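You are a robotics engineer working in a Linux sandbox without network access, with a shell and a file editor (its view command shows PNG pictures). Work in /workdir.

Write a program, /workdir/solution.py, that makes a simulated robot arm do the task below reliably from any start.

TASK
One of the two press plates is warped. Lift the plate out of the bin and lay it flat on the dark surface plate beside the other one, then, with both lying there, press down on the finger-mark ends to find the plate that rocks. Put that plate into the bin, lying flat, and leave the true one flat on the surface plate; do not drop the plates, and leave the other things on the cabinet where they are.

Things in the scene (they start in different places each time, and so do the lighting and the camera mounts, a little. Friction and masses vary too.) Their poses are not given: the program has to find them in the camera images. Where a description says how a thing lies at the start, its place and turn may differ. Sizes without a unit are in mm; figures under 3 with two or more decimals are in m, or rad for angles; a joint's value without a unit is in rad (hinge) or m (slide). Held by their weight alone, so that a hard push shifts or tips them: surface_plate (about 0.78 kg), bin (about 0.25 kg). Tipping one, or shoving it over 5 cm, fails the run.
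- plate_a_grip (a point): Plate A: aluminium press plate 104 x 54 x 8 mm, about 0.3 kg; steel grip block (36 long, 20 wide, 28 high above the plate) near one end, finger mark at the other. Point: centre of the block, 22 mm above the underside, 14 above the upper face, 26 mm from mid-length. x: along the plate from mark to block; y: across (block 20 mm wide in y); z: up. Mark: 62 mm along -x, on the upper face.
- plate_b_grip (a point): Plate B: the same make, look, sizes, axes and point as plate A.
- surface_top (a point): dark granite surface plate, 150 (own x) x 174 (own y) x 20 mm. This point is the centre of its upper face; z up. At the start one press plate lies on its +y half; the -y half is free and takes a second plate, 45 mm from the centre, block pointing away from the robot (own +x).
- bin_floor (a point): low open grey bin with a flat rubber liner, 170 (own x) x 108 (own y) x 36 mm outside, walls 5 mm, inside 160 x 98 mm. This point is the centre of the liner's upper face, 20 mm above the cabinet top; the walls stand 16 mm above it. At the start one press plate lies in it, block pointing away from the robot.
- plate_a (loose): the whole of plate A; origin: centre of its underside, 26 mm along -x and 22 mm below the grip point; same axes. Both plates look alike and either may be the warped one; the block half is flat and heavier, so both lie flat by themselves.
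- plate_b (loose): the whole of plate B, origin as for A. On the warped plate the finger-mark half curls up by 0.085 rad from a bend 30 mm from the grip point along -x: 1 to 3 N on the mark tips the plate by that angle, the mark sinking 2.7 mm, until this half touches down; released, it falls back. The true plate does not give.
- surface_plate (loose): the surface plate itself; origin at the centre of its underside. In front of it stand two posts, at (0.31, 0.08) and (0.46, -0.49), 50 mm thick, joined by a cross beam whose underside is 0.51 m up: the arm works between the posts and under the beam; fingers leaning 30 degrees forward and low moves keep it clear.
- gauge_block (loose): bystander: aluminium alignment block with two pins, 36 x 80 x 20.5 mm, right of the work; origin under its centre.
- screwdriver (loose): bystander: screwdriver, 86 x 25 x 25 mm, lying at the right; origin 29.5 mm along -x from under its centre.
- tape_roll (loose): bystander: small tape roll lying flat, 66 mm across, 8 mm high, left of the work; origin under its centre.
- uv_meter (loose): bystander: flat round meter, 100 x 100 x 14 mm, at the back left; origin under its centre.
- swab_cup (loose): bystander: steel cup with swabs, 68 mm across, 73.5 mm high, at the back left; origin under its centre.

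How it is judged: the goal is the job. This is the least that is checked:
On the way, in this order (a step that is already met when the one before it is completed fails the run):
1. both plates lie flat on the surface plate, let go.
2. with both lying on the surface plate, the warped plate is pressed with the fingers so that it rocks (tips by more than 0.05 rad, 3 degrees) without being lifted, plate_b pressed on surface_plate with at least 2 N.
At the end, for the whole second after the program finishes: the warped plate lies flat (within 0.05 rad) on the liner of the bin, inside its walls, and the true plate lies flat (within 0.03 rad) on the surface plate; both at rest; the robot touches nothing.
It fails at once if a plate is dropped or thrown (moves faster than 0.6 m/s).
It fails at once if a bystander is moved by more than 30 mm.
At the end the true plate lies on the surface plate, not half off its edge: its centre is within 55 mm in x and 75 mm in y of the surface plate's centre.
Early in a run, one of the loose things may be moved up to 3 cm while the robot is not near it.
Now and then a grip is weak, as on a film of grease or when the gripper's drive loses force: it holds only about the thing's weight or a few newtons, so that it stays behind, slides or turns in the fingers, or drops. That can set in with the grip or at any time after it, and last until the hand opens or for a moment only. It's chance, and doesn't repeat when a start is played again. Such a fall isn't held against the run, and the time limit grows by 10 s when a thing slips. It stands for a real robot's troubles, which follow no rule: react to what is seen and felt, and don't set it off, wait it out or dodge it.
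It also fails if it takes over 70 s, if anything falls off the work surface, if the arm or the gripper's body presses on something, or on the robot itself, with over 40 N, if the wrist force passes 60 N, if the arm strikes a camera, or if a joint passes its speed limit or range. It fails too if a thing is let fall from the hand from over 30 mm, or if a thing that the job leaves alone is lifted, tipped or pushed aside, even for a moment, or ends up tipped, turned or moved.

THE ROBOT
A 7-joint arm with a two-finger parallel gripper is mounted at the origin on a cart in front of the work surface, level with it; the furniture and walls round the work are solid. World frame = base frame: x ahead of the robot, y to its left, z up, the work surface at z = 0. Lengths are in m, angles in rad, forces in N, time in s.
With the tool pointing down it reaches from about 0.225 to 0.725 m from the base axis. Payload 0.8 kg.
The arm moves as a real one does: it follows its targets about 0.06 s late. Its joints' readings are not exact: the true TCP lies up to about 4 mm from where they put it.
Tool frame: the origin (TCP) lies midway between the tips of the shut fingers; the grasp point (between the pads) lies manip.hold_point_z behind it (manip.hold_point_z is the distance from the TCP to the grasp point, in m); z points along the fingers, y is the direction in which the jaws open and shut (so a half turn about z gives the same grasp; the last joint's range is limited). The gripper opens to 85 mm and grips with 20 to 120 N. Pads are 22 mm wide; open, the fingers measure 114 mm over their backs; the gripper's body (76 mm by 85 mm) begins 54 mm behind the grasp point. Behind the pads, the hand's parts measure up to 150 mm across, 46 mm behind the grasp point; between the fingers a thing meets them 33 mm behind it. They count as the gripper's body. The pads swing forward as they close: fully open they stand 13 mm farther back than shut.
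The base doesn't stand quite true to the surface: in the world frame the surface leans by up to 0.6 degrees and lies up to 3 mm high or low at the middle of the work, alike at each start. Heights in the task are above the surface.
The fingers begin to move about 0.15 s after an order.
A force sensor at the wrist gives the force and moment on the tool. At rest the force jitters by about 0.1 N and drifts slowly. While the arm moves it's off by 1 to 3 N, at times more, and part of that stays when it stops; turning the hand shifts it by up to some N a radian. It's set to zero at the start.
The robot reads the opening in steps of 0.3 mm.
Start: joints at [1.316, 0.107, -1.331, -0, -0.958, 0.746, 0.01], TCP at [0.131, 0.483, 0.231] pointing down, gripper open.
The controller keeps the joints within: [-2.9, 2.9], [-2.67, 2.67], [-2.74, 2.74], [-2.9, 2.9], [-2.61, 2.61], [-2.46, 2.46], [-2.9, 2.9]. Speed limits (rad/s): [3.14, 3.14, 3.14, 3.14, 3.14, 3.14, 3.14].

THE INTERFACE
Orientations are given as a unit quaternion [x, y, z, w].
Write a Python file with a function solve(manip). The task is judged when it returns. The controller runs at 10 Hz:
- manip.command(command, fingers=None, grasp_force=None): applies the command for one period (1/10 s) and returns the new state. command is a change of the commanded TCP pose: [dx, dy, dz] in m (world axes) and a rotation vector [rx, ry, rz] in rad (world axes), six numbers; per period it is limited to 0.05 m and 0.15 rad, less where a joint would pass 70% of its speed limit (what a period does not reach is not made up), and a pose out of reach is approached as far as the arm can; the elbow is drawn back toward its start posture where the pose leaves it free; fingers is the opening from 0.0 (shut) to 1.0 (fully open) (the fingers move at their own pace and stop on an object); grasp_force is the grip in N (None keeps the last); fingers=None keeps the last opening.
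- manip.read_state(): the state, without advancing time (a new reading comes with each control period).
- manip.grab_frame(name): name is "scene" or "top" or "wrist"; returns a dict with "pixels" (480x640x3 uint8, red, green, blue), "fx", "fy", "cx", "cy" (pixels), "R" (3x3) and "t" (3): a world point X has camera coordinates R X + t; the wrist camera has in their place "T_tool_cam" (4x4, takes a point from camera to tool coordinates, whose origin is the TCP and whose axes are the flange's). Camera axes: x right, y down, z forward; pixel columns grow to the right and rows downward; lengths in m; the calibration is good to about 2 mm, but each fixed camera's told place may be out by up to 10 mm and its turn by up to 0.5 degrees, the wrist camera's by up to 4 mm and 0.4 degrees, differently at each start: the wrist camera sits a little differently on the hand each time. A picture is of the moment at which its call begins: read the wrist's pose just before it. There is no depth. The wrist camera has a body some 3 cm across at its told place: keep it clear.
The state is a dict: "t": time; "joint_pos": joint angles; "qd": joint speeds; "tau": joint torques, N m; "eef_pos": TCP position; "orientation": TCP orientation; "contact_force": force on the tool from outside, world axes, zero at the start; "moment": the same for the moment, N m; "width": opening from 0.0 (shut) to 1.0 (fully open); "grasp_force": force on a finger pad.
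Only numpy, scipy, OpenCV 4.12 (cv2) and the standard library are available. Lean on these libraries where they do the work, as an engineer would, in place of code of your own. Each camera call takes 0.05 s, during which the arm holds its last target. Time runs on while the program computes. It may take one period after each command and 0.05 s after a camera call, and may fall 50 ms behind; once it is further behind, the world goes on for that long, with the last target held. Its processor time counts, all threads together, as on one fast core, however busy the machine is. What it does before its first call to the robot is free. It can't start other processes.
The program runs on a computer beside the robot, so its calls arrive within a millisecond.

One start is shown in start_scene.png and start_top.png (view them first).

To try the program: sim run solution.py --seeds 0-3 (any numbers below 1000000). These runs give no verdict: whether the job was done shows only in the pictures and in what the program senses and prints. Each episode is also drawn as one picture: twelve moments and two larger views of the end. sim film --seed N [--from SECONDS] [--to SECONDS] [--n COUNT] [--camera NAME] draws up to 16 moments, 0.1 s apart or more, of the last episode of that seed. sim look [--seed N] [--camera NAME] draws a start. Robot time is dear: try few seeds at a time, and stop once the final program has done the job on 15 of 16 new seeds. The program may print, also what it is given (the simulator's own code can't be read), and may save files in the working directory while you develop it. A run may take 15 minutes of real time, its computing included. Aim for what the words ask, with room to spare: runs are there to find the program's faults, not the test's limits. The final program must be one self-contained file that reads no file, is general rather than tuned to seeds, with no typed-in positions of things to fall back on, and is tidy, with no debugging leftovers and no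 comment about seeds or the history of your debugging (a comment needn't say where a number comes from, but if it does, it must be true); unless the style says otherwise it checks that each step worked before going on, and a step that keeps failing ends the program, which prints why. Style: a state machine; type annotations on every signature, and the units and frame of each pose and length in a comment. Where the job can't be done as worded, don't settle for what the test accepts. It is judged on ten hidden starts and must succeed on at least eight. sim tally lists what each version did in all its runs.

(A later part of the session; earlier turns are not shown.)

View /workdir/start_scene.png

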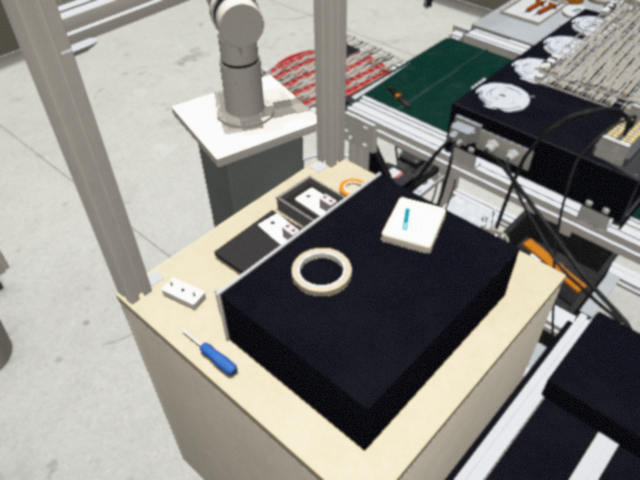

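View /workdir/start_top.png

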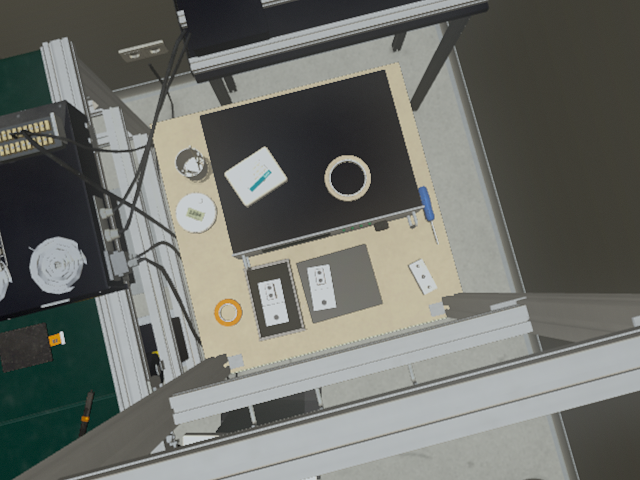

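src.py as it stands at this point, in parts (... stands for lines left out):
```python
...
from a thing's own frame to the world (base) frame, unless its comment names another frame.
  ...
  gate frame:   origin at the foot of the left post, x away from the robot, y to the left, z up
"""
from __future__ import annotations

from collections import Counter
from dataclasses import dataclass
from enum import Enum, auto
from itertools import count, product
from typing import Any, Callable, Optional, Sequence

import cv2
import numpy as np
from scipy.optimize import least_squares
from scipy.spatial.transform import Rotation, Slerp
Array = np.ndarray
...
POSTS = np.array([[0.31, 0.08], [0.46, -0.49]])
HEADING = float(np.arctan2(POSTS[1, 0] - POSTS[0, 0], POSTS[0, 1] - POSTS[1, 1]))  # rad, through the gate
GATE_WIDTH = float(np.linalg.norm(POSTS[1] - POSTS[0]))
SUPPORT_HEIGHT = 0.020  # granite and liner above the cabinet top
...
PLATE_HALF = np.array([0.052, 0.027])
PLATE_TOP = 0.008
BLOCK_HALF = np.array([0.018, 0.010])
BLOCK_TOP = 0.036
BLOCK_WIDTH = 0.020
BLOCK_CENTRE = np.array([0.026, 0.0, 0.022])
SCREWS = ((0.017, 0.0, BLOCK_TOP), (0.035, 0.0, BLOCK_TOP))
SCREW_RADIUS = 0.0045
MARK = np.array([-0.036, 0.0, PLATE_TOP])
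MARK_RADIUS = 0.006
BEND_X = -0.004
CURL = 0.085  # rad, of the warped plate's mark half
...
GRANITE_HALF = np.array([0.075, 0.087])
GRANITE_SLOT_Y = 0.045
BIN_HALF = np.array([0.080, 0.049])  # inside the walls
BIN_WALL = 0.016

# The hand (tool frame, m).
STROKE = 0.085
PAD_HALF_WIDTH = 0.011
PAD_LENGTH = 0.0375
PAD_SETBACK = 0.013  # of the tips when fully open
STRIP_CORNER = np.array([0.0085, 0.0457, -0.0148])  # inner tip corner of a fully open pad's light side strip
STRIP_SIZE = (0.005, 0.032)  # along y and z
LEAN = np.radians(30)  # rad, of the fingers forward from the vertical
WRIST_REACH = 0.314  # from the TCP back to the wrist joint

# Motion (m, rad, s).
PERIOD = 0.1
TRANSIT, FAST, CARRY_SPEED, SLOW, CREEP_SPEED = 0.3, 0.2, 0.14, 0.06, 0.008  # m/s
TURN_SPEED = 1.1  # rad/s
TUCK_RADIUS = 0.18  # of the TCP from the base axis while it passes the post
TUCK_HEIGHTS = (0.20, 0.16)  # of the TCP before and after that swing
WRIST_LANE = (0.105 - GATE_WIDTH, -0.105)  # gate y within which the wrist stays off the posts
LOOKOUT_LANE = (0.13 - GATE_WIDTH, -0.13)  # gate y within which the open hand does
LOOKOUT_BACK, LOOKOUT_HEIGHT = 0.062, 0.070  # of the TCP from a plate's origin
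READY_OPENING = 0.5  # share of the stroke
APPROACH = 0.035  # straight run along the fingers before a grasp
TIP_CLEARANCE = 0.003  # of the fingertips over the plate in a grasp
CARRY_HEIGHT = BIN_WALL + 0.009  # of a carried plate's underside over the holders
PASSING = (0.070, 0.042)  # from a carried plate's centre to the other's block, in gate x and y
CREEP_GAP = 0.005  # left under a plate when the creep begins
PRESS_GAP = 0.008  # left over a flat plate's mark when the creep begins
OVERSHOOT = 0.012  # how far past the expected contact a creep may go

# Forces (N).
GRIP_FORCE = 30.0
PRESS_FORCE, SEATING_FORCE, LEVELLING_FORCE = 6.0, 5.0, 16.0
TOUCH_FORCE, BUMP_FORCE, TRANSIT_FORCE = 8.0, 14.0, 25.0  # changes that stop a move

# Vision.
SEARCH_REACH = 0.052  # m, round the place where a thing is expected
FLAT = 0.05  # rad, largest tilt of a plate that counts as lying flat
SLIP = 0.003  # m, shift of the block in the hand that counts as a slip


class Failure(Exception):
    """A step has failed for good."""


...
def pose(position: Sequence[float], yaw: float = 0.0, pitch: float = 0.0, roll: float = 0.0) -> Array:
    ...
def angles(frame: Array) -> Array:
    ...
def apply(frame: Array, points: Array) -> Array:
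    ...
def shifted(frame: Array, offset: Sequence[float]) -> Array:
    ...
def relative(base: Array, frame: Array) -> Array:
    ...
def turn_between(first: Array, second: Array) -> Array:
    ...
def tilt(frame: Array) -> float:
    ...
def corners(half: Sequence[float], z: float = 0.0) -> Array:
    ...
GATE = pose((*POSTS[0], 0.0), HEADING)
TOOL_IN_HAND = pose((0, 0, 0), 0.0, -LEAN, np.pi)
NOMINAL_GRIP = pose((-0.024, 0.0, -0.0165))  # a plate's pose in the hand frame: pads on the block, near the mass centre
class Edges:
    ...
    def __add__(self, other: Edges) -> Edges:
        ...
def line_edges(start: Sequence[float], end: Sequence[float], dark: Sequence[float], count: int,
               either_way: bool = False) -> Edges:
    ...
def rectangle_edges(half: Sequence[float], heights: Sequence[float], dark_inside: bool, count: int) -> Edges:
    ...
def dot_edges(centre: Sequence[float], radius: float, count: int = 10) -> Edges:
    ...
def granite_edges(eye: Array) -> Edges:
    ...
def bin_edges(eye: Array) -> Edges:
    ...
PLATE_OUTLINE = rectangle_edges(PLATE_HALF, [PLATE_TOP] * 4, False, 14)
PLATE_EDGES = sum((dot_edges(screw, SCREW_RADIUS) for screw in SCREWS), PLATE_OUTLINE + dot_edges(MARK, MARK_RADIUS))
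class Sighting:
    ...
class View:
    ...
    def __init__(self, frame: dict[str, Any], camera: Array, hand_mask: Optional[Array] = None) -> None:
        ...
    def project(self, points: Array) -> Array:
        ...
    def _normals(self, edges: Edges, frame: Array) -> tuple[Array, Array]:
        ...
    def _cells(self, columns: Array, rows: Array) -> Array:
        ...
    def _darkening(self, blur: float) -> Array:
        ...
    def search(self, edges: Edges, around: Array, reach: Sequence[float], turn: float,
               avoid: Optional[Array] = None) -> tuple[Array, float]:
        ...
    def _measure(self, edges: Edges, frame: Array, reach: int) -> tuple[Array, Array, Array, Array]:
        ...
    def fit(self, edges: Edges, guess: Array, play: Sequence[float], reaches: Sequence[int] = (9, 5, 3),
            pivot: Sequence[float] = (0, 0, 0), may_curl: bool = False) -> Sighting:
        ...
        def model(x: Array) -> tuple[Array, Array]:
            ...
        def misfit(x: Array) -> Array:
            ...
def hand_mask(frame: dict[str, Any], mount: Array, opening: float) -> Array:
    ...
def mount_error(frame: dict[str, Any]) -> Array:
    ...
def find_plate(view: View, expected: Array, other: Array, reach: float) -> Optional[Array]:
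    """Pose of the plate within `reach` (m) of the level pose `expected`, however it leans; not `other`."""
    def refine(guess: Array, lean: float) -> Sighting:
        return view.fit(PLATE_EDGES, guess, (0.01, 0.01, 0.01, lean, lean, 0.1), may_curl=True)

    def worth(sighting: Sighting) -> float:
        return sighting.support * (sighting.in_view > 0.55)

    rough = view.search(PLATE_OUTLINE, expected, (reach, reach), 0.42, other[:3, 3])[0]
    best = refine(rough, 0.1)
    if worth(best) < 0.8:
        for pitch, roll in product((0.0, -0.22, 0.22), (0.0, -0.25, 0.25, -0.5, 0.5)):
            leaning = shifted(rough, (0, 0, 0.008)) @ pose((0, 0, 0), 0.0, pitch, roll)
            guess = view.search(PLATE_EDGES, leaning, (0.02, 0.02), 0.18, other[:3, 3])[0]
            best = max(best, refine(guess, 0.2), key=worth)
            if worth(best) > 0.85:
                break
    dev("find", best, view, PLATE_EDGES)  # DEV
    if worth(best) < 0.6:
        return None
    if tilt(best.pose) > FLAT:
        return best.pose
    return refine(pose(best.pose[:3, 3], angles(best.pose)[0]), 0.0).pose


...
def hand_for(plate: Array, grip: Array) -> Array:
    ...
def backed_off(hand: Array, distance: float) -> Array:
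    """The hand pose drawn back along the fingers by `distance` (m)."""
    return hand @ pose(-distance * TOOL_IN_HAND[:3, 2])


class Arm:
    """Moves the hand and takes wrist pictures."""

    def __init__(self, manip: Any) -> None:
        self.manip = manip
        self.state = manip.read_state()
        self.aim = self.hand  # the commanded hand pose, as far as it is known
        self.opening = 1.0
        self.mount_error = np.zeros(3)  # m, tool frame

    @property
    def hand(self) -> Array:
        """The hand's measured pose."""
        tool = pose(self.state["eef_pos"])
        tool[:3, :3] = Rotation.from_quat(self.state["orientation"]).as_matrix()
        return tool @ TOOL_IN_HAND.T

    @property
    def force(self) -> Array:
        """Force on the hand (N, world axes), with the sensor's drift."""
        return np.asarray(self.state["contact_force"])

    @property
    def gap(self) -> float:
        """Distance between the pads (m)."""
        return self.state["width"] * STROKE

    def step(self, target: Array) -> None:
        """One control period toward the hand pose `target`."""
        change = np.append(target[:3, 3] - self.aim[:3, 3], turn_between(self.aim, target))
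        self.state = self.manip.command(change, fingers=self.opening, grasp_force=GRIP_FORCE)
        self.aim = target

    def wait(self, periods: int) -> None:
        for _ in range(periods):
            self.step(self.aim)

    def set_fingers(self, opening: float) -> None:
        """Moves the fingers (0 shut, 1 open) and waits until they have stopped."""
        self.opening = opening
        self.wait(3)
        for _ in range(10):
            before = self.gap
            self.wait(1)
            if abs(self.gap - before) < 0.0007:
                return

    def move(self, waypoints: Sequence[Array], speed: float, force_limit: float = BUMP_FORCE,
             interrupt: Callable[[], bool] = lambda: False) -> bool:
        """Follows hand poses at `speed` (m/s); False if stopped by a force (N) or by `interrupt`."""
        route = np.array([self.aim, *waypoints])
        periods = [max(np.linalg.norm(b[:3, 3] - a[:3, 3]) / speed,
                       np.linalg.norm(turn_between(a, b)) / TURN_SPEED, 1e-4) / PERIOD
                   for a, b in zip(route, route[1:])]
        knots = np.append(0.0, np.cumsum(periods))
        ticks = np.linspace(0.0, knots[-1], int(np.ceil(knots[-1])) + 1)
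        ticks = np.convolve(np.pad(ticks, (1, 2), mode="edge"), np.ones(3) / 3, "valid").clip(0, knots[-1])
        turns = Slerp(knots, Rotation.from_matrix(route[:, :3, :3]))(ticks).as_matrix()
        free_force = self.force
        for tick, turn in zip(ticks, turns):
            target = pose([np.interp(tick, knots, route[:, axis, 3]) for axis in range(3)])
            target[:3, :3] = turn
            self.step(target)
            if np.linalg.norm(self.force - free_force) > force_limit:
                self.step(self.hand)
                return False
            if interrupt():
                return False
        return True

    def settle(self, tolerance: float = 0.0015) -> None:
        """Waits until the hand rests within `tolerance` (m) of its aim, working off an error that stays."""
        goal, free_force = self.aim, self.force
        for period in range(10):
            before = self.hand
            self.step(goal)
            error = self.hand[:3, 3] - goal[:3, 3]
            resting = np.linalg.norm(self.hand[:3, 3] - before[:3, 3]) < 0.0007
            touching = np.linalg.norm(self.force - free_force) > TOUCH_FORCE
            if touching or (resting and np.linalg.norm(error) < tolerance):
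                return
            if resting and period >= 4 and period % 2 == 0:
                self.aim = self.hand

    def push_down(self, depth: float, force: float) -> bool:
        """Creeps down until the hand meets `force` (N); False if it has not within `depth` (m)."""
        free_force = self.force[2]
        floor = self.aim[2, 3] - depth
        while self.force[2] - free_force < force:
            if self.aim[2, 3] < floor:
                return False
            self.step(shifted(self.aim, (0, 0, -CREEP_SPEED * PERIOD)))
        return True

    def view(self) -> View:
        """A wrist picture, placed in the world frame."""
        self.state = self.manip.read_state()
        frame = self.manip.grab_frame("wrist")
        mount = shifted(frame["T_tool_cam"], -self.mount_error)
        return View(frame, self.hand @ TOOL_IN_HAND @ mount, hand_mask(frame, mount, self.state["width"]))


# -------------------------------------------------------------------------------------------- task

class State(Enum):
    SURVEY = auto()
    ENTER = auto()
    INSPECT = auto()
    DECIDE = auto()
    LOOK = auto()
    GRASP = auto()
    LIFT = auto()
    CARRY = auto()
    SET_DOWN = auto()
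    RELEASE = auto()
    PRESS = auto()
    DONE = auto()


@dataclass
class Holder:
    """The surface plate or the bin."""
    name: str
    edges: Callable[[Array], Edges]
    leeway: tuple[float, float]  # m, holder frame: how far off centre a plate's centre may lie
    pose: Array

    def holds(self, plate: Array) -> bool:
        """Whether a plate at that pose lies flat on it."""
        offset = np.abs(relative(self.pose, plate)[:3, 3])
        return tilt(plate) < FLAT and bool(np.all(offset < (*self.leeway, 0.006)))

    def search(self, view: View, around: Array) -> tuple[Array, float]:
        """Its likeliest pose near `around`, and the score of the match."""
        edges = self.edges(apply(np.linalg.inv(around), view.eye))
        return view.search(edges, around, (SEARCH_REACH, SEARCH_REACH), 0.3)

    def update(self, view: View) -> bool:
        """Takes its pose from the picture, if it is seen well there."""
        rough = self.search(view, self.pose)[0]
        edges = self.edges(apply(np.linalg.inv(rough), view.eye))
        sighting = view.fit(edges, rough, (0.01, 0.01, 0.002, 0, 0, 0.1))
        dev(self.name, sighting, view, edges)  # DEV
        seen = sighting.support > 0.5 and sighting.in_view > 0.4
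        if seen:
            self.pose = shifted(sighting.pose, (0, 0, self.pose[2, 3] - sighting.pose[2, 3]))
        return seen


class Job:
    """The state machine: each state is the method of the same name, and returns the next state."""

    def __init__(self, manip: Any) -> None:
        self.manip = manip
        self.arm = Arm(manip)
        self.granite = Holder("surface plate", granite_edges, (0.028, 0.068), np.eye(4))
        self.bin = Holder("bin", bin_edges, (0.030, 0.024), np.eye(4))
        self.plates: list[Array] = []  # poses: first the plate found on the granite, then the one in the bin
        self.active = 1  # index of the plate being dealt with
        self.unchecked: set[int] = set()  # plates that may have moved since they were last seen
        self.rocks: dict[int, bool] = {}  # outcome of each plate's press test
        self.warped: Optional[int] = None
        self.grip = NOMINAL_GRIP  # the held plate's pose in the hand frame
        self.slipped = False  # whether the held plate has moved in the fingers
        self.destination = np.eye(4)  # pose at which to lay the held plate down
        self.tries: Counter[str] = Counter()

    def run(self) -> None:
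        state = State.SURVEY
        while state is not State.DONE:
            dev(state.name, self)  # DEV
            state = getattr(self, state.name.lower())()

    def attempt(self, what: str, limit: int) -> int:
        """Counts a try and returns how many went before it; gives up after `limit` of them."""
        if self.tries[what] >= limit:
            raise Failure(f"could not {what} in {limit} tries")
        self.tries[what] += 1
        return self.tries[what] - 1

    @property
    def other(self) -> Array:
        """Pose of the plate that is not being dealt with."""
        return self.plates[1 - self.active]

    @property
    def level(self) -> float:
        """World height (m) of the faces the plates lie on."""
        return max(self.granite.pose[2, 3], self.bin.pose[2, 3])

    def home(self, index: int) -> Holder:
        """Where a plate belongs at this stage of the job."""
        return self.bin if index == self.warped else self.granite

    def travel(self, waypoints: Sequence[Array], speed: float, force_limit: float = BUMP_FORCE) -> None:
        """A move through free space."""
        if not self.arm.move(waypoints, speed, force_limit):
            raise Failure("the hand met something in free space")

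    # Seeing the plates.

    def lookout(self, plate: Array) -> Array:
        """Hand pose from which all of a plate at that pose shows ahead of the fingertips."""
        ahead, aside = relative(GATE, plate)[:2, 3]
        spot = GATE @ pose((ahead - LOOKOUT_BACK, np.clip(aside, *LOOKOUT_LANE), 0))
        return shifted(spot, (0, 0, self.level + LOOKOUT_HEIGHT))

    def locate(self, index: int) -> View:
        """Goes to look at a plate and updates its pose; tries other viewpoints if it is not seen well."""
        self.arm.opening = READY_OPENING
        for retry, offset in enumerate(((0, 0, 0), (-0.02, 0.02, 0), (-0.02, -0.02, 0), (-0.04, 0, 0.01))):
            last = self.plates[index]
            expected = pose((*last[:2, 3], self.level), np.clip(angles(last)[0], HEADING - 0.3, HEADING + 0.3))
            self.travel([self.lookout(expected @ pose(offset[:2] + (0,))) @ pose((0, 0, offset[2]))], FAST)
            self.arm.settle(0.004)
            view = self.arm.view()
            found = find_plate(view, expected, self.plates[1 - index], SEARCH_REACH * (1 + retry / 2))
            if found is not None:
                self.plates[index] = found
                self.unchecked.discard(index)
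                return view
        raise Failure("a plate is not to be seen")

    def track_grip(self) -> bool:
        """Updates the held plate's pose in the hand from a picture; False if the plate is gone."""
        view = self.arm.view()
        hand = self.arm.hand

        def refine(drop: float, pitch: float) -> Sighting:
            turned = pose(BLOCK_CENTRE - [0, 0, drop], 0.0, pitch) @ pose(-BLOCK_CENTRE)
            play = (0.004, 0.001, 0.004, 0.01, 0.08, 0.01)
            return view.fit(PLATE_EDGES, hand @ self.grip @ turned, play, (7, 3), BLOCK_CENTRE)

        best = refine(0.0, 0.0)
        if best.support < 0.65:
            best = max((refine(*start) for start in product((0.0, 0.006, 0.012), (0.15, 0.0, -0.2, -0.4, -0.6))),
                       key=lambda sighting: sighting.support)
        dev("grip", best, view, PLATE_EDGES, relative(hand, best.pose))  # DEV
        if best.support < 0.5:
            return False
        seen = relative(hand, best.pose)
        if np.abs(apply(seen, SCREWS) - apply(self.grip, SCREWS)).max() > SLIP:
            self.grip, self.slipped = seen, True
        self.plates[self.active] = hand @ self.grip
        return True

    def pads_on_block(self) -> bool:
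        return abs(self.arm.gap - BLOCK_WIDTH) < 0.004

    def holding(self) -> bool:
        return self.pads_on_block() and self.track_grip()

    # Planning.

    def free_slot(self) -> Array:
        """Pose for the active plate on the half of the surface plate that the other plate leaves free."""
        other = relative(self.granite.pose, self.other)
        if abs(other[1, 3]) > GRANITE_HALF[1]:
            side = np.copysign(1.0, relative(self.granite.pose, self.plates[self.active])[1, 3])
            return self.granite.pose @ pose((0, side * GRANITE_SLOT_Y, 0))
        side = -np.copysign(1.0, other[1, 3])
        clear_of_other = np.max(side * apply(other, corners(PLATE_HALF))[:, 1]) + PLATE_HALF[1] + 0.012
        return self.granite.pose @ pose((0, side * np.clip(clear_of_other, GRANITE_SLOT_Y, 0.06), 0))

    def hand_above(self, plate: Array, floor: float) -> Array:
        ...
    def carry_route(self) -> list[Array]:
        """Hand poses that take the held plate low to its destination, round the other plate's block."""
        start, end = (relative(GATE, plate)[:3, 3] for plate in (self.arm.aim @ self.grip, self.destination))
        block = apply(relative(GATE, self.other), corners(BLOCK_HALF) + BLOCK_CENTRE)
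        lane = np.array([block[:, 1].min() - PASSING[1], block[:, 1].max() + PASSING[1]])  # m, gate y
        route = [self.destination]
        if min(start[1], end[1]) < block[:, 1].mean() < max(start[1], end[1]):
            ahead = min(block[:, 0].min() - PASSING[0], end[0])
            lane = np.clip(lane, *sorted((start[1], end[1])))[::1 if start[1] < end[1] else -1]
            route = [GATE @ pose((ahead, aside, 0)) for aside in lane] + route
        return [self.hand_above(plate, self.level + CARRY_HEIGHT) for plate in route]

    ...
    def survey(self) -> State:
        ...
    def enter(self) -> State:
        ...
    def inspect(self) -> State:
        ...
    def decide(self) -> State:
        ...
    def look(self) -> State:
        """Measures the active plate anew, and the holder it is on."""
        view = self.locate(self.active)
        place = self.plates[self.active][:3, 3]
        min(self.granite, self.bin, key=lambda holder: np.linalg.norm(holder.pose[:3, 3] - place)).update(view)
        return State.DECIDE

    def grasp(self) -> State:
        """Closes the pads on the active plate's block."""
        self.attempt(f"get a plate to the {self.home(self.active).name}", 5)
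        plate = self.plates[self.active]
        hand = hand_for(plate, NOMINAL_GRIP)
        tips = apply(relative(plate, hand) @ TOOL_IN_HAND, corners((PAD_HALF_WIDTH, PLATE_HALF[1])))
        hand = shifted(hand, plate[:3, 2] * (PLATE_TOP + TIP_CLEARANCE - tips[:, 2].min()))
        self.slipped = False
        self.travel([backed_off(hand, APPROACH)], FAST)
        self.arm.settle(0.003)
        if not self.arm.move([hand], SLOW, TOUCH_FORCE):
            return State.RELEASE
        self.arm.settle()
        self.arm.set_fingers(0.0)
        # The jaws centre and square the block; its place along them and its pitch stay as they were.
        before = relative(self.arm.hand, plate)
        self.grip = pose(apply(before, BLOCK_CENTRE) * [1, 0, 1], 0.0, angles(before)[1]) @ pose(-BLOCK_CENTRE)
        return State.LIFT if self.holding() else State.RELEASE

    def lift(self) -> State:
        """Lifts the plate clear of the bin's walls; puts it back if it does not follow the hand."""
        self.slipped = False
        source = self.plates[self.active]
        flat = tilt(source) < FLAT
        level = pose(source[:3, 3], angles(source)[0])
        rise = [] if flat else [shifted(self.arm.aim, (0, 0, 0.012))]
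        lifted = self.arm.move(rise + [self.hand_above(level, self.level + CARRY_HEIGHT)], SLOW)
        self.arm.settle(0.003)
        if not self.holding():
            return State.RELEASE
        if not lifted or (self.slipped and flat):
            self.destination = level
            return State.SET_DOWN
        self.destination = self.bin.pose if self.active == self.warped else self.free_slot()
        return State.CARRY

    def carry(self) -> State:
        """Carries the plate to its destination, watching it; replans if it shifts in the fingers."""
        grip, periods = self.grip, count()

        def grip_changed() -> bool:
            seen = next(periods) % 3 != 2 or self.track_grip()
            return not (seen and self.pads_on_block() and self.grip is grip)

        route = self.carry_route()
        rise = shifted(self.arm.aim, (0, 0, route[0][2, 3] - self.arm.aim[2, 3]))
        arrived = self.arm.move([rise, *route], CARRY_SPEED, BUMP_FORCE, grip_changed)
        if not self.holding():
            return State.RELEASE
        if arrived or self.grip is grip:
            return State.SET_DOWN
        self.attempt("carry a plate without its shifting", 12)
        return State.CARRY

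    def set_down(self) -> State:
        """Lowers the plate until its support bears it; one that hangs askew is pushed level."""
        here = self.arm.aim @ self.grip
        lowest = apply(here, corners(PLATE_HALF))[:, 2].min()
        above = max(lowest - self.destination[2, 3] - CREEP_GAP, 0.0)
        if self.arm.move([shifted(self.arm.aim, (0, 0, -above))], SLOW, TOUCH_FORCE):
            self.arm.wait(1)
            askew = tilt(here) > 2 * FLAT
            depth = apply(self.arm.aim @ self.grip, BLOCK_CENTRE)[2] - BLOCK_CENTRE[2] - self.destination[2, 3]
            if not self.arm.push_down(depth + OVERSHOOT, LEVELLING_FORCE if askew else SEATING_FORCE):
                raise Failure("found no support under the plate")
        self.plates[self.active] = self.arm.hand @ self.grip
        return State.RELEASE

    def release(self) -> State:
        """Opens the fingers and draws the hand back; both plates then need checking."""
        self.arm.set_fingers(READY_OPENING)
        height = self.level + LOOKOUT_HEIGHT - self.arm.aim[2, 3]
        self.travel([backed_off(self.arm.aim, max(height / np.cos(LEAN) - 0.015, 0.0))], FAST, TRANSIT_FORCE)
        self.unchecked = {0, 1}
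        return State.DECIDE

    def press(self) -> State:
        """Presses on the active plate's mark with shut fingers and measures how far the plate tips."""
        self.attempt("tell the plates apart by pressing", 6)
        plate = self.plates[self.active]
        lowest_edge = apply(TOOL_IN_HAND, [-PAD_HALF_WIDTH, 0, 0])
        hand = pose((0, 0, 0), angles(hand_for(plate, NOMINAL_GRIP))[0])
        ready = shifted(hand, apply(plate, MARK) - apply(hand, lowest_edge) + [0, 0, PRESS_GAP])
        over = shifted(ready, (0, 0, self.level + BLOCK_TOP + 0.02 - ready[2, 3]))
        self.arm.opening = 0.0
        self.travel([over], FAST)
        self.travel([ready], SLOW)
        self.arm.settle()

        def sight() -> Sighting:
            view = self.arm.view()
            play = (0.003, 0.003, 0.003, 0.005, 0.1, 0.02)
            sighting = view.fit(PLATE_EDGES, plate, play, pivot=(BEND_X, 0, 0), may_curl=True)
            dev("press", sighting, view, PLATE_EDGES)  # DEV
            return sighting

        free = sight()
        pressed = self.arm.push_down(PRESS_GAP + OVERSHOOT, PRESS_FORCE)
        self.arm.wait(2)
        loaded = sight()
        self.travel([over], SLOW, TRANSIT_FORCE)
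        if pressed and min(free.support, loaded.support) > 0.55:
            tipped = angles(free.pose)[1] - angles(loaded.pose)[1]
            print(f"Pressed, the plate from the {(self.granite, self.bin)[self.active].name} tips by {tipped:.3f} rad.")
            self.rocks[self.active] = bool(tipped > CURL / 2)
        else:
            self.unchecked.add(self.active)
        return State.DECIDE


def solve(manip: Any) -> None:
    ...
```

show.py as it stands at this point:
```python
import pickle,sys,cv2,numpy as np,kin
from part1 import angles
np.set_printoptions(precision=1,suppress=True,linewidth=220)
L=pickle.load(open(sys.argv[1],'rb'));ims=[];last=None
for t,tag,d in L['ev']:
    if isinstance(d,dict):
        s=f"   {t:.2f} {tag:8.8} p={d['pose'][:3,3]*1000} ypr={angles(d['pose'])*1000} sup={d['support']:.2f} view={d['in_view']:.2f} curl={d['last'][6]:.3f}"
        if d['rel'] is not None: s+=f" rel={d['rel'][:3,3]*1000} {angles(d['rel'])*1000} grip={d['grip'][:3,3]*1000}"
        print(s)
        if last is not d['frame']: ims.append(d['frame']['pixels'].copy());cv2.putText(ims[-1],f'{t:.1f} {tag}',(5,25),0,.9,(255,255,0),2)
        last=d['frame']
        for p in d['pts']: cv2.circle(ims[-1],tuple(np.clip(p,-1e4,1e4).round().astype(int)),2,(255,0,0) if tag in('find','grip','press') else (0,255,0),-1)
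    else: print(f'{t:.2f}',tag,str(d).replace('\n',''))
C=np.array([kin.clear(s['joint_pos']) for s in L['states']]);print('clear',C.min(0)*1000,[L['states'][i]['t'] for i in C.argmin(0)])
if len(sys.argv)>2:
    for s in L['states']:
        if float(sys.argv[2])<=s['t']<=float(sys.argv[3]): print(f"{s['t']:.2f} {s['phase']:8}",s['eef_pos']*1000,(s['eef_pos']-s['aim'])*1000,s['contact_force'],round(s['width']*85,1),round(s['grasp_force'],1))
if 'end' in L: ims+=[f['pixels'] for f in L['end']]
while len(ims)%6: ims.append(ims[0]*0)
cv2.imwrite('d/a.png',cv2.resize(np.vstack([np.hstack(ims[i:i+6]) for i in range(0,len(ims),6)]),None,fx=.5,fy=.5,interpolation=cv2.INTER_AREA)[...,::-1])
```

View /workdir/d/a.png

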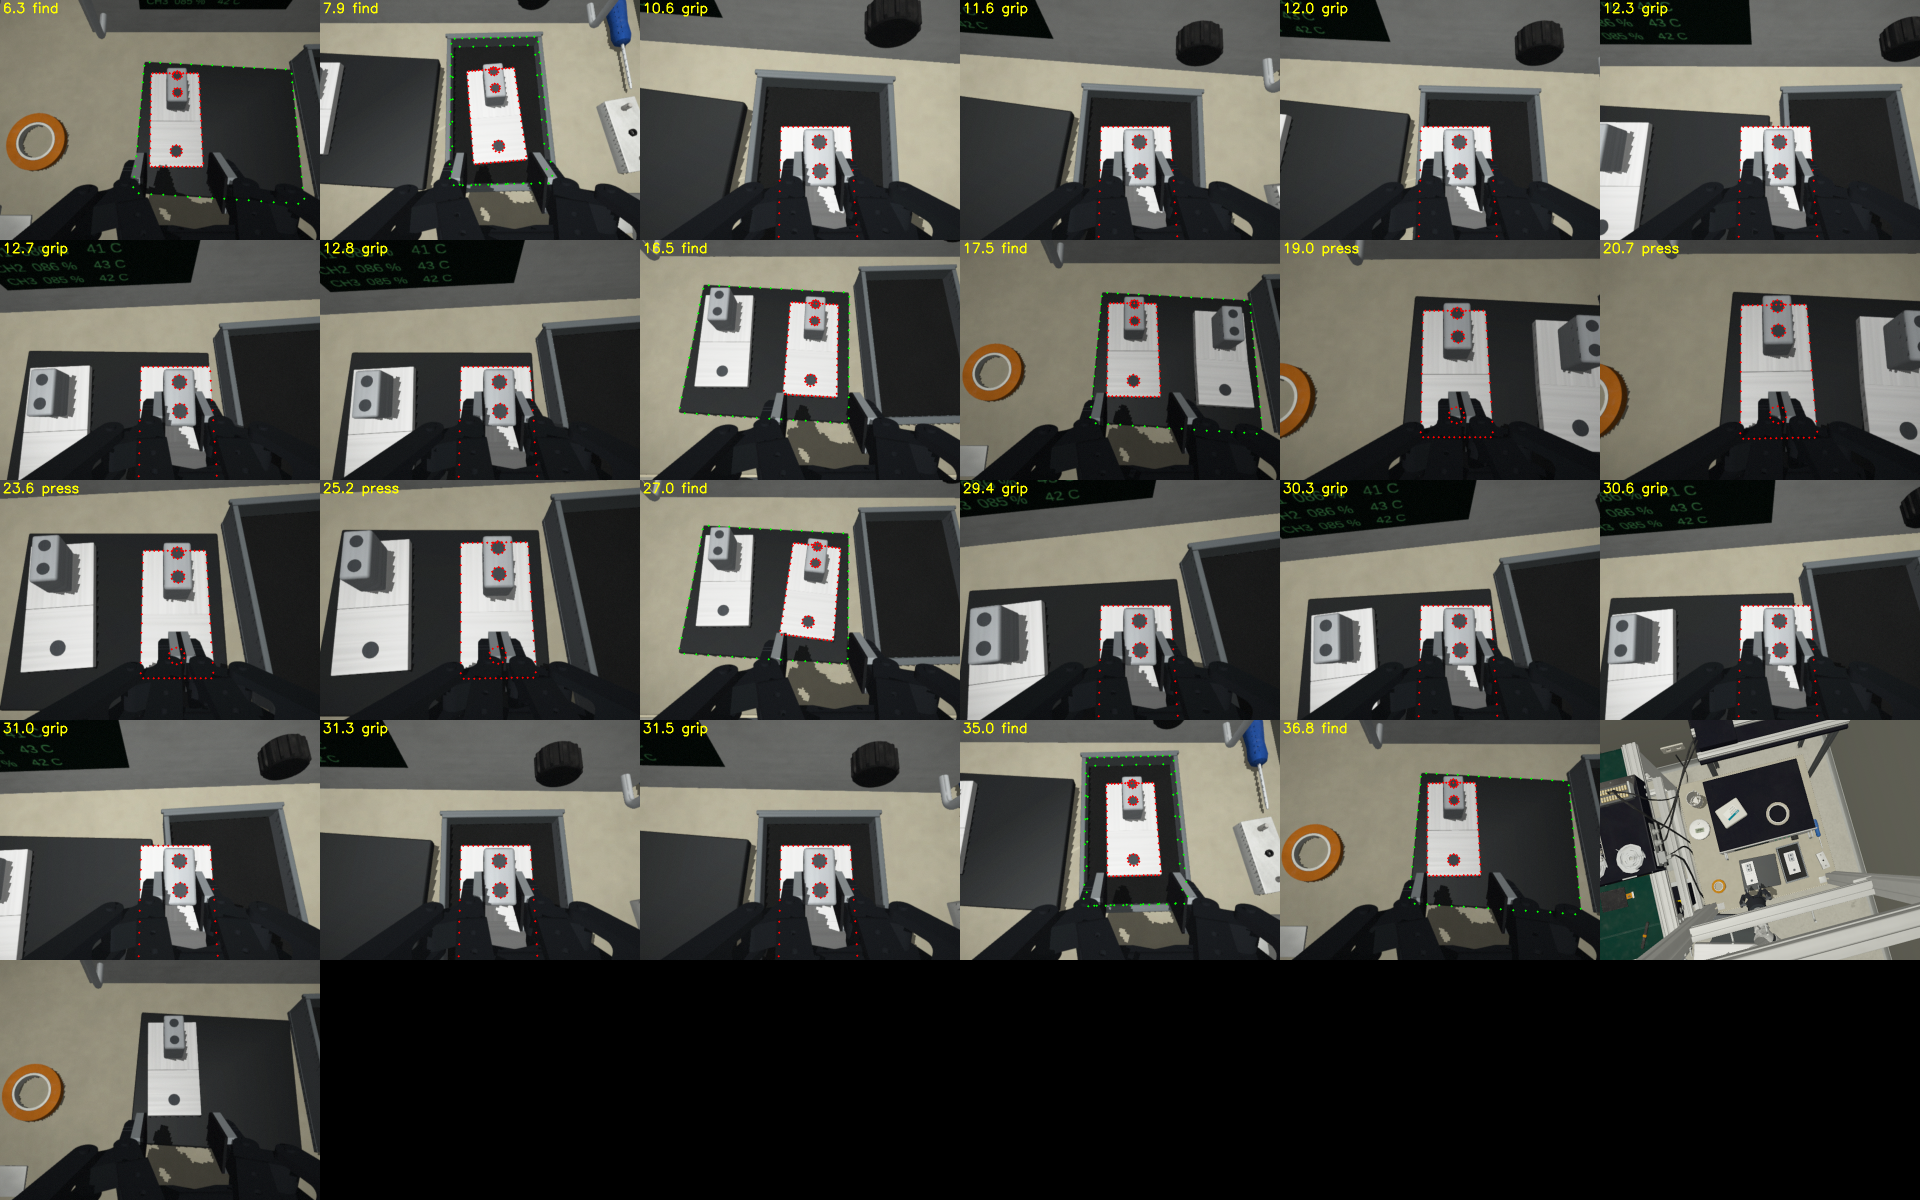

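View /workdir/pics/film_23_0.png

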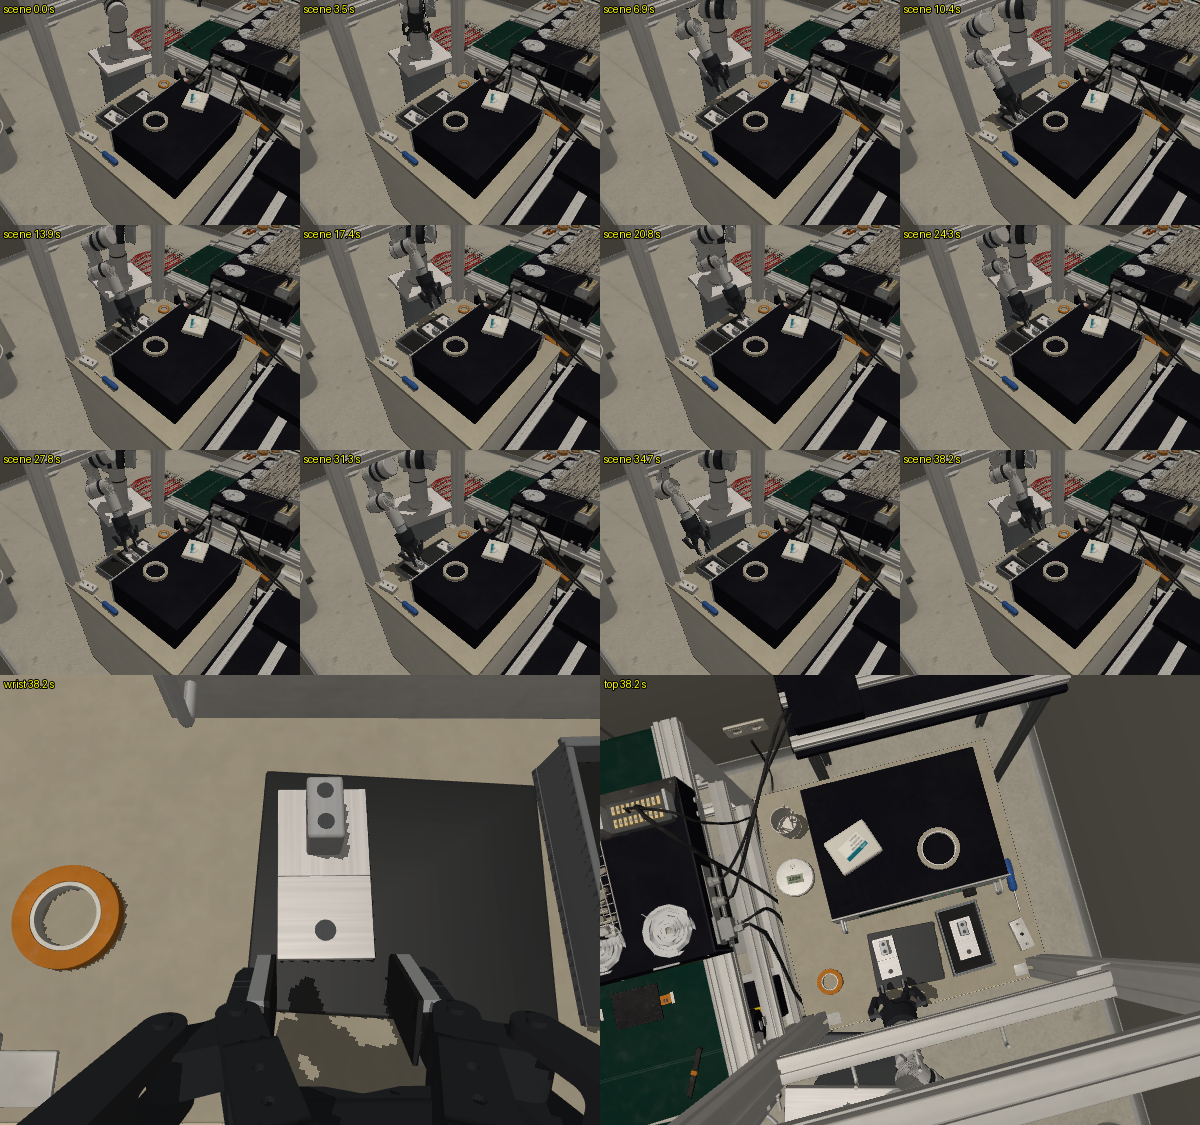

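```bash
cd /workdir; python3 - <<'E'
s=open('src.py').read()
def between(a,b,new):
    global s
    i=s.index(a);j=s.index(b,i);s=s[:i]+new+s[j:]
def rep(a,b):
    global s
    assert s.count(a)==1,(a,s.count(a));s=s.replace(a,b)
rep("import count, product","import product")
rep("    CARRY = auto()\n","    CARRY = auto()\n    RECOVER = auto()\n")
rep("SLIP = 0.003  # m, shift of the block in the hand that counts as a slip","SLIP = 0.004  # m, shift of a held plate's corner in the hand that counts as a slip\nDISPLACED = 0.008  # m, shift of a thing on the cabinet that calls for a new route")
rep("(0.030, 0.024)","(0.022, 0.016)")
rep("        self.slipped = False  # whether the held plate has moved in the fingers\n        self.destination = np.eye(4)  # pose at which to lay the held plate down\n",
    "        self.upsets = 0  # interruptions since the held plate was grasped\n")
between("        for pitch, roll in product(","    dev(\"find\"",'''        for rise, pitch, roll in product((0.01, -0.012), (0.0, -0.22, 0.22), (0.0, -0.25, 0.25, -0.5, 0.5)):
            leaning = shifted(rough, (0, 0, rise)) @ pose((0, 0, 0), 0.0, pitch, roll)
            guess = view.search(PLATE_EDGES, leaning, (0.02, 0.02), 0.18, other[:3, 3])[0]
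            best = max(best, refine(guess, 0.2), key=worth)
            if worth(best) > 0.85:
                break
''')
between("    def push_down(","    def view(",'''    def push_down(self, force: float, floor: float) -> bool:
        """Creeps down until the hand meets `force` (N); False if it gets to the world height `floor` (m)."""
        free_force = self.force[2]
        while self.force[2] - free_force < force:
            if self.aim[2, 3] < floor:
                return False
            self.step(shifted(self.aim, (0, 0, -CREEP_SPEED * PERIOD)))
        return True

''')
between("    def track_grip(","    # Planning.",'''    def sight_grip(self, view: View) -> Optional[Array]:
        """The held plate's pose in the hand frame, or None if it is not seen between the fingers."""
        hand = self.arm.hand

        def refine(drop: float, pitch: float) -> Sighting:
            turned = pose(BLOCK_CENTRE - [0, 0, drop], 0.0, pitch) @ pose(-BLOCK_CENTRE)
            play = (0.004, 0.001, 0.004, 0.01, 0.08, 0.01)
            return view.fit(PLATE_EDGES, hand @ self.grip @ turned, play, (7, 3), BLOCK_CENTRE)

        best = refine(0.0, 0.0)
        if best.support < 0.7:
            best = max((refine(*start) for start in product((0.0, 0.007, 0.014), (0.2, 0.0, -0.2, -0.4))),
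                       key=lambda sighting: sighting.support)
        dev("grip", best, view, PLATE_EDGES, relative(hand, best.pose))  # DEV
        return relative(hand, best.pose) if best.support > 0.55 else None

    def grip_changed(self, view: View) -> bool:
        """Whether the held plate has shifted in the fingers or left them."""
        seen = self.sight_grip(view) if self.arm.gap > EMPTY_GAP else None
        if seen is None:
            return True
        self.plates[self.active] = self.arm.hand @ seen
        shifts = apply(seen, corners(PLATE_HALF)) - apply(self.grip, corners(PLATE_HALF))
        return bool(np.linalg.norm(shifts, axis=1).max() > SLIP)

    def other_moved(self, view: View) -> bool:
        """Whether the picture clearly shows the other plate away from where it was; if so, notes where."""
        rough = view.search(PLATE_EDGES, self.other, (0.04, 0.04), 0.18, self.plates[self.active][:3, 3])[0]
        sighting = view.fit(PLATE_EDGES, rough, (0.005, 0.005, 0, 0, 0, 0.1), (7, 3), may_curl=True)
        moved = np.linalg.norm(sighting.pose[:3, 3] - self.other[:3, 3]) > DISPLACED
        dev("other", sighting, view, PLATE_EDGES)  # DEV
        if moved and sighting.support > 0.75 and sighting.in_view > 0.4:
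            self.plates[1 - self.active] = sighting.pose
            return True
        return False

''')
between("    def free_slot(","        other = relative(self.granite",'''    def destination(self) -> Array:
        """Pose at which to lay the active plate: mid-bin, or the half of the granite the other leaves free."""
        if self.active == self.warped:
            return self.bin.pose
''')
s=s.replace("self.arm.aim @ self.grip, self.destination))","self.arm.aim @ self.grip, self.destination()))").replace("route = [self.destination]","route = [self.destination()]")
between("    def grasp(","    def release(",'''    def grasp(self) -> State:
        """Closes the pads on the active plate's block."""
        self.attempt(f"get a plate to the {self.home(self.active).name}", 5)
        plate = self.plates[self.active]
        hand = hand_for(plate, NOMINAL_GRIP)
        block = np.vstack([corners(BLOCK_HALF, z) + BLOCK_CENTRE * [1, 1, 0] for z in (PLATE_TOP, BLOCK_TOP)])
        half_gap = np.abs(apply(relative(hand, plate), block)[:, 1]).max() + JAW_CLEARANCE
        tips = apply(relative(plate, hand) @ TOOL_IN_HAND, corners((PAD_HALF_WIDTH, half_gap + PAD_THICKNESS)))
        hand = shifted(hand, plate[:3, 2] * (PLATE_TOP + TIP_CLEARANCE - tips[:, 2].min()))
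        self.arm.opening = min(2 * half_gap / STROKE, 1.0)
        self.travel([backed_off(hand, APPROACH)], FAST)
        self.arm.settle(0.003)
        if self.arm.move([hand], SLOW, TOUCH_FORCE):
            self.arm.settle()
        if self.arm.hand[2, 3] - hand[2, 3] > 0.01:
            return State.RELEASE
        self.arm.set_fingers(0.0)
        # The jaws centre and square the block; its place along them and its pitch stay as they were.
        before = relative(self.arm.hand, plate)
        self.grip = pose(apply(before, BLOCK_CENTRE) * [1, 0, 1], 0.0, angles(before)[1]) @ pose(-BLOCK_CENTRE)
        seen = self.sight_grip(self.arm.view())
        if seen is None or abs(self.arm.gap - BLOCK_WIDTH) > 0.004:
            return State.RELEASE
        self.grip, self.upsets = seen, 0
        return State.LIFT

    def lift(self) -> State:
        """Lifts the plate clear of the bin's walls and levels it, watching that it follows the hand."""
        plate = self.arm.hand @ self.grip
        level = pose(apply(plate, BLOCK_CENTRE), angles(plate)[0]) @ pose(-BLOCK_CENTRE)
        top = self.hand_above(level, self.level + CARRY_HEIGHT)
        straight_up = shifted(self.arm.aim, (0, 0, max(top[2, 3] - self.arm.aim[2, 3], 0.01)))
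        lifted = self.arm.move([straight_up, top], SLOW, interrupt=lambda: self.grip_changed(self.arm.view()))
        return State.CARRY if lifted else State.RECOVER

    def carry(self) -> State:
        """Carries the plate to its destination, watching the grip and the things it is to pass and meet."""
        def surprised() -> bool:
            view = self.arm.view()
            return self.grip_changed(view) or self.other_moved(view)

        route = self.carry_route()
        rise = shifted(self.arm.aim, (0, 0, max(route[0][2, 3] - self.arm.aim[2, 3], 0.0)))
        if not self.arm.move([rise, *route], CARRY_SPEED, interrupt=surprised):
            return State.RECOVER
        planned = self.destination()
        self.arm.wait(1)
        self.home(self.active).update(self.arm.view())
        if np.linalg.norm(self.destination()[:3, 3] - planned[:3, 3]) > DISPLACED:
            self.attempt("follow a destination that has moved", 4)
            return State.CARRY
        return State.SET_DOWN

    def recover(self) -> State:
        """Deals with an interrupted lift or carry. A plate that may still be held is never let go in the air."""
        self.upsets += 1
        self.arm.wait(1)
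        if self.arm.gap < EMPTY_GAP:
            print("The plate has left the fingers.")
            return State.RELEASE
        seen = self.sight_grip(self.arm.view())
        if seen is None:
            print("The plate is not seen in the fingers; lowering the hand where it is.")
            return State.SET_DOWN
        print("Interrupted with the plate in the fingers.")
        self.grip = seen
        plate = self.plates[self.active] = self.arm.hand @ seen
        below = pose((*plate[:2, 3], self.level), angles(plate)[0])
        beside_other = abs(relative(self.other, below)[1, 3]) > 2 * PLATE_HALF[1] + 0.012
        room_below = beside_other and (self.granite.holds(below) or self.bin.holds(below))
        too_high = self.hand_above(below, self.level + CARRY_HEIGHT)[2, 3] > self.level + HEADROOM
        return State.SET_DOWN if room_below or too_high or self.upsets > 6 else State.CARRY

    def set_down(self) -> State:
        """Lowers the plate until its support bears it; one that hangs askew is pushed level."""
        here = self.arm.aim @ self.grip
        above = max(apply(here, corners(PLATE_HALF))[:, 2].min() - self.level - CREEP_GAP, 0.0)
        self.arm.move([shifted(self.arm.aim, (0, 0, -above))], SLOW, TOUCH_FORCE)
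        self.arm.wait(1)
        force = LEVELLING_FORCE if tilt(here) > FLAT else SEATING_FORCE
        if not self.arm.push_down(force, self.level - SUPPORT_HEIGHT):
            raise Failure("found no support under the plate")
        return State.RELEASE

''')
rep("pressed = self.arm.push_down(PRESS_GAP + OVERSHOOT, PRESS_FORCE)","pressed = self.arm.push_down(PRESS_FORCE, ready[2, 3] - 2 * PRESS_GAP)")
rep("        self.travel([over], SLOW, TRANSIT_FORCE)\n","        self.travel([ready], 2 * CREEP_SPEED, TRANSIT_FORCE)\n        self.travel([over], FAST)\n")
rep("OVERSHOOT = 0.012  # how far past the expected contact a creep may go\n","HEADROOM = 0.08  # highest the TCP may carry a plate over the holders with the wrist under the beam\n")
rep("TIP_CLEARANCE = 0.003  # of the fingertips over the plate in a grasp\n","TIP_CLEARANCE = 0.002  # of the fingertips over the plate in a grasp\nJAW_CLEARANCE = 0.008  # of each pad from the block on the way down\nEMPTY_GAP = 0.014  # pads nearer together than this hold no block\n")
rep("PAD_LENGTH = 0.0375\n","PAD_LENGTH = 0.0375\nPAD_THICKNESS = 0.007\n")
open('src.py','w').write(s)
h=open('show.py').read()
h=h.replace("        print(s)\n","        if tag in('grip','other') and len(sys.argv)<3 and (d['support']>.85 or tag=='other' and (d['support']<.75 or d['in_view']<.4)) and L['ev'][k-1][1] not in ('GRASP','RECOVER'): continue\n        print(s)\n").replace("for t,tag,d in L['ev']:","for k,(t,tag,d) in enumerate(L['ev']):")
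h=h.replace("    else: print(f'{t:.2f}'","    elif tag!='DECIDE': print(f'{t:.2f}'")
open('show.py','w').write(h)
E
cat src.py harness.py > dev.py; time sim run dev.py --seeds 1-4
```

```text
seed 1: stopped at 47.09 s: the program stopped with an error, or used up its computing time (47.09 s, 0.24 s of it while the program computed)
  peaks (forces smoothed over 0.04 s; joint_speed as a share of its limit): {'wrist_N': 8.58, 'joint_speed': 0.49}
  printed:
    Traceback (most recent call last):
      File "/workdir/dev.py", line 944, in solve
        pickle.dump(LOG, open(name, 'wb'))
        ~~~~~~~~~~~^^^^^^^^^^^^^^^^^^^^^^^
    OSError: [Errno 27] File too large
    Interrupted with the plate in the fingers.
    Interrupted with the plate in the fingers.
    Pressed, the plate from the surface plate tips by 0.086 rad.
    Pressed, the plate from the bin tips by 0.000 rad.
    The plate that came from the surface plate is the warped one.
    Interrupted with the plate in the fingers.
    Done: the warped plate lies in the bin and the true one on the surface plate.
    d/r_130914.pkl
seed 2: ran (41.58 s, 0.08 s of it while the program computed)
  peaks (forces smoothed over 0.04 s; joint_speed as a share of its limit): {'wrist_N': 8.74, 'joint_speed': 0.49}
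  printed:
    Pressed, the plate from the surface plate tips by 0.086 rad.
    Pressed, the plate from the bin tips by -0.002 rad.
    The plate that came from the surface plate is the warped one.
    Done: the warped plate lies in the bin and the true one on the surface plate.
    d/r_122428.pkl
seed 3: stopped at 42.97 s: the program stopped with an error, or used up its computing time (42.97 s, 0.62 s of it while the program computed)
  peaks (forces smoothed over 0.04 s; joint_speed as a share of its limit): {'wrist_N': 7.96, 'joint_speed': 0.45}
  printed:
    Traceback (most recent call last):
      File "/workdir/dev.py", line 944, in solve
        pickle.dump(LOG, open(name, 'wb'))
        ~~~~~~~~~~~^^^^^^^^^^^^^^^^^^^^^^^
    OSError: [Errno 27] File too large
    Interrupted with the plate in the fingers.
    Interrupted with the plate in the fingers.
    Pressed, the plate from the surface plate tips by 0.003 rad.
    Pressed, the plate from the bin tips by 0.083 rad.
    The plate that came from the bin is the warped one.
    Interrupted with the plate in the fingers.
    Done: the warped plate lies in the bin and the true one on the surface plate.
    d/r_138643.pkl
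seed 4: stopped at 41.74 s: the program stopped with an error, or used up its computing time (41.74 s, 0.29 s of it while the program computed)
  peaks (forces smoothed over 0.04 s; joint_speed as a share of its limit): {'wrist_N': 8.46, 'joint_speed': 0.5}
  printed:
    Traceback (most recent call last):
      File "/workdir/dev.py", line 944, in solve
        pickle.dump(LOG, open(name, 'wb'))
        ~~~~~~~~~~~^^^^^^^^^^^^^^^^^^^^^^^
    OSError: [Errno 27] File too large
    Pressed, the plate from the surface plate tips by 0.085 rad.
    Pressed, the plate from the bin tips by -0.002 rad.
    The plate that came from the surface plate is the warped one.
    Interrupted with the plate in the fingers.
    Interrupted with the plate in the fingers.
    Interrupted with the plate in the fingers.
    Done: the warped plate lies in the bin and the true one on the surface plate.
    d/r_127942.pkl
seed 1 drawn, picture: /workdir/pics/film_27_1.png
seed 2 drawn, picture: /workdir/pics/film_27_2.png
seed 3 drawn, picture: /workdir/pics/film_27_3.png
seed 4 drawn, picture: /workdir/pics/film_27_4.png
4 run

real	1m19.469s
user	0m0.027s
sys	0m0.005s
```

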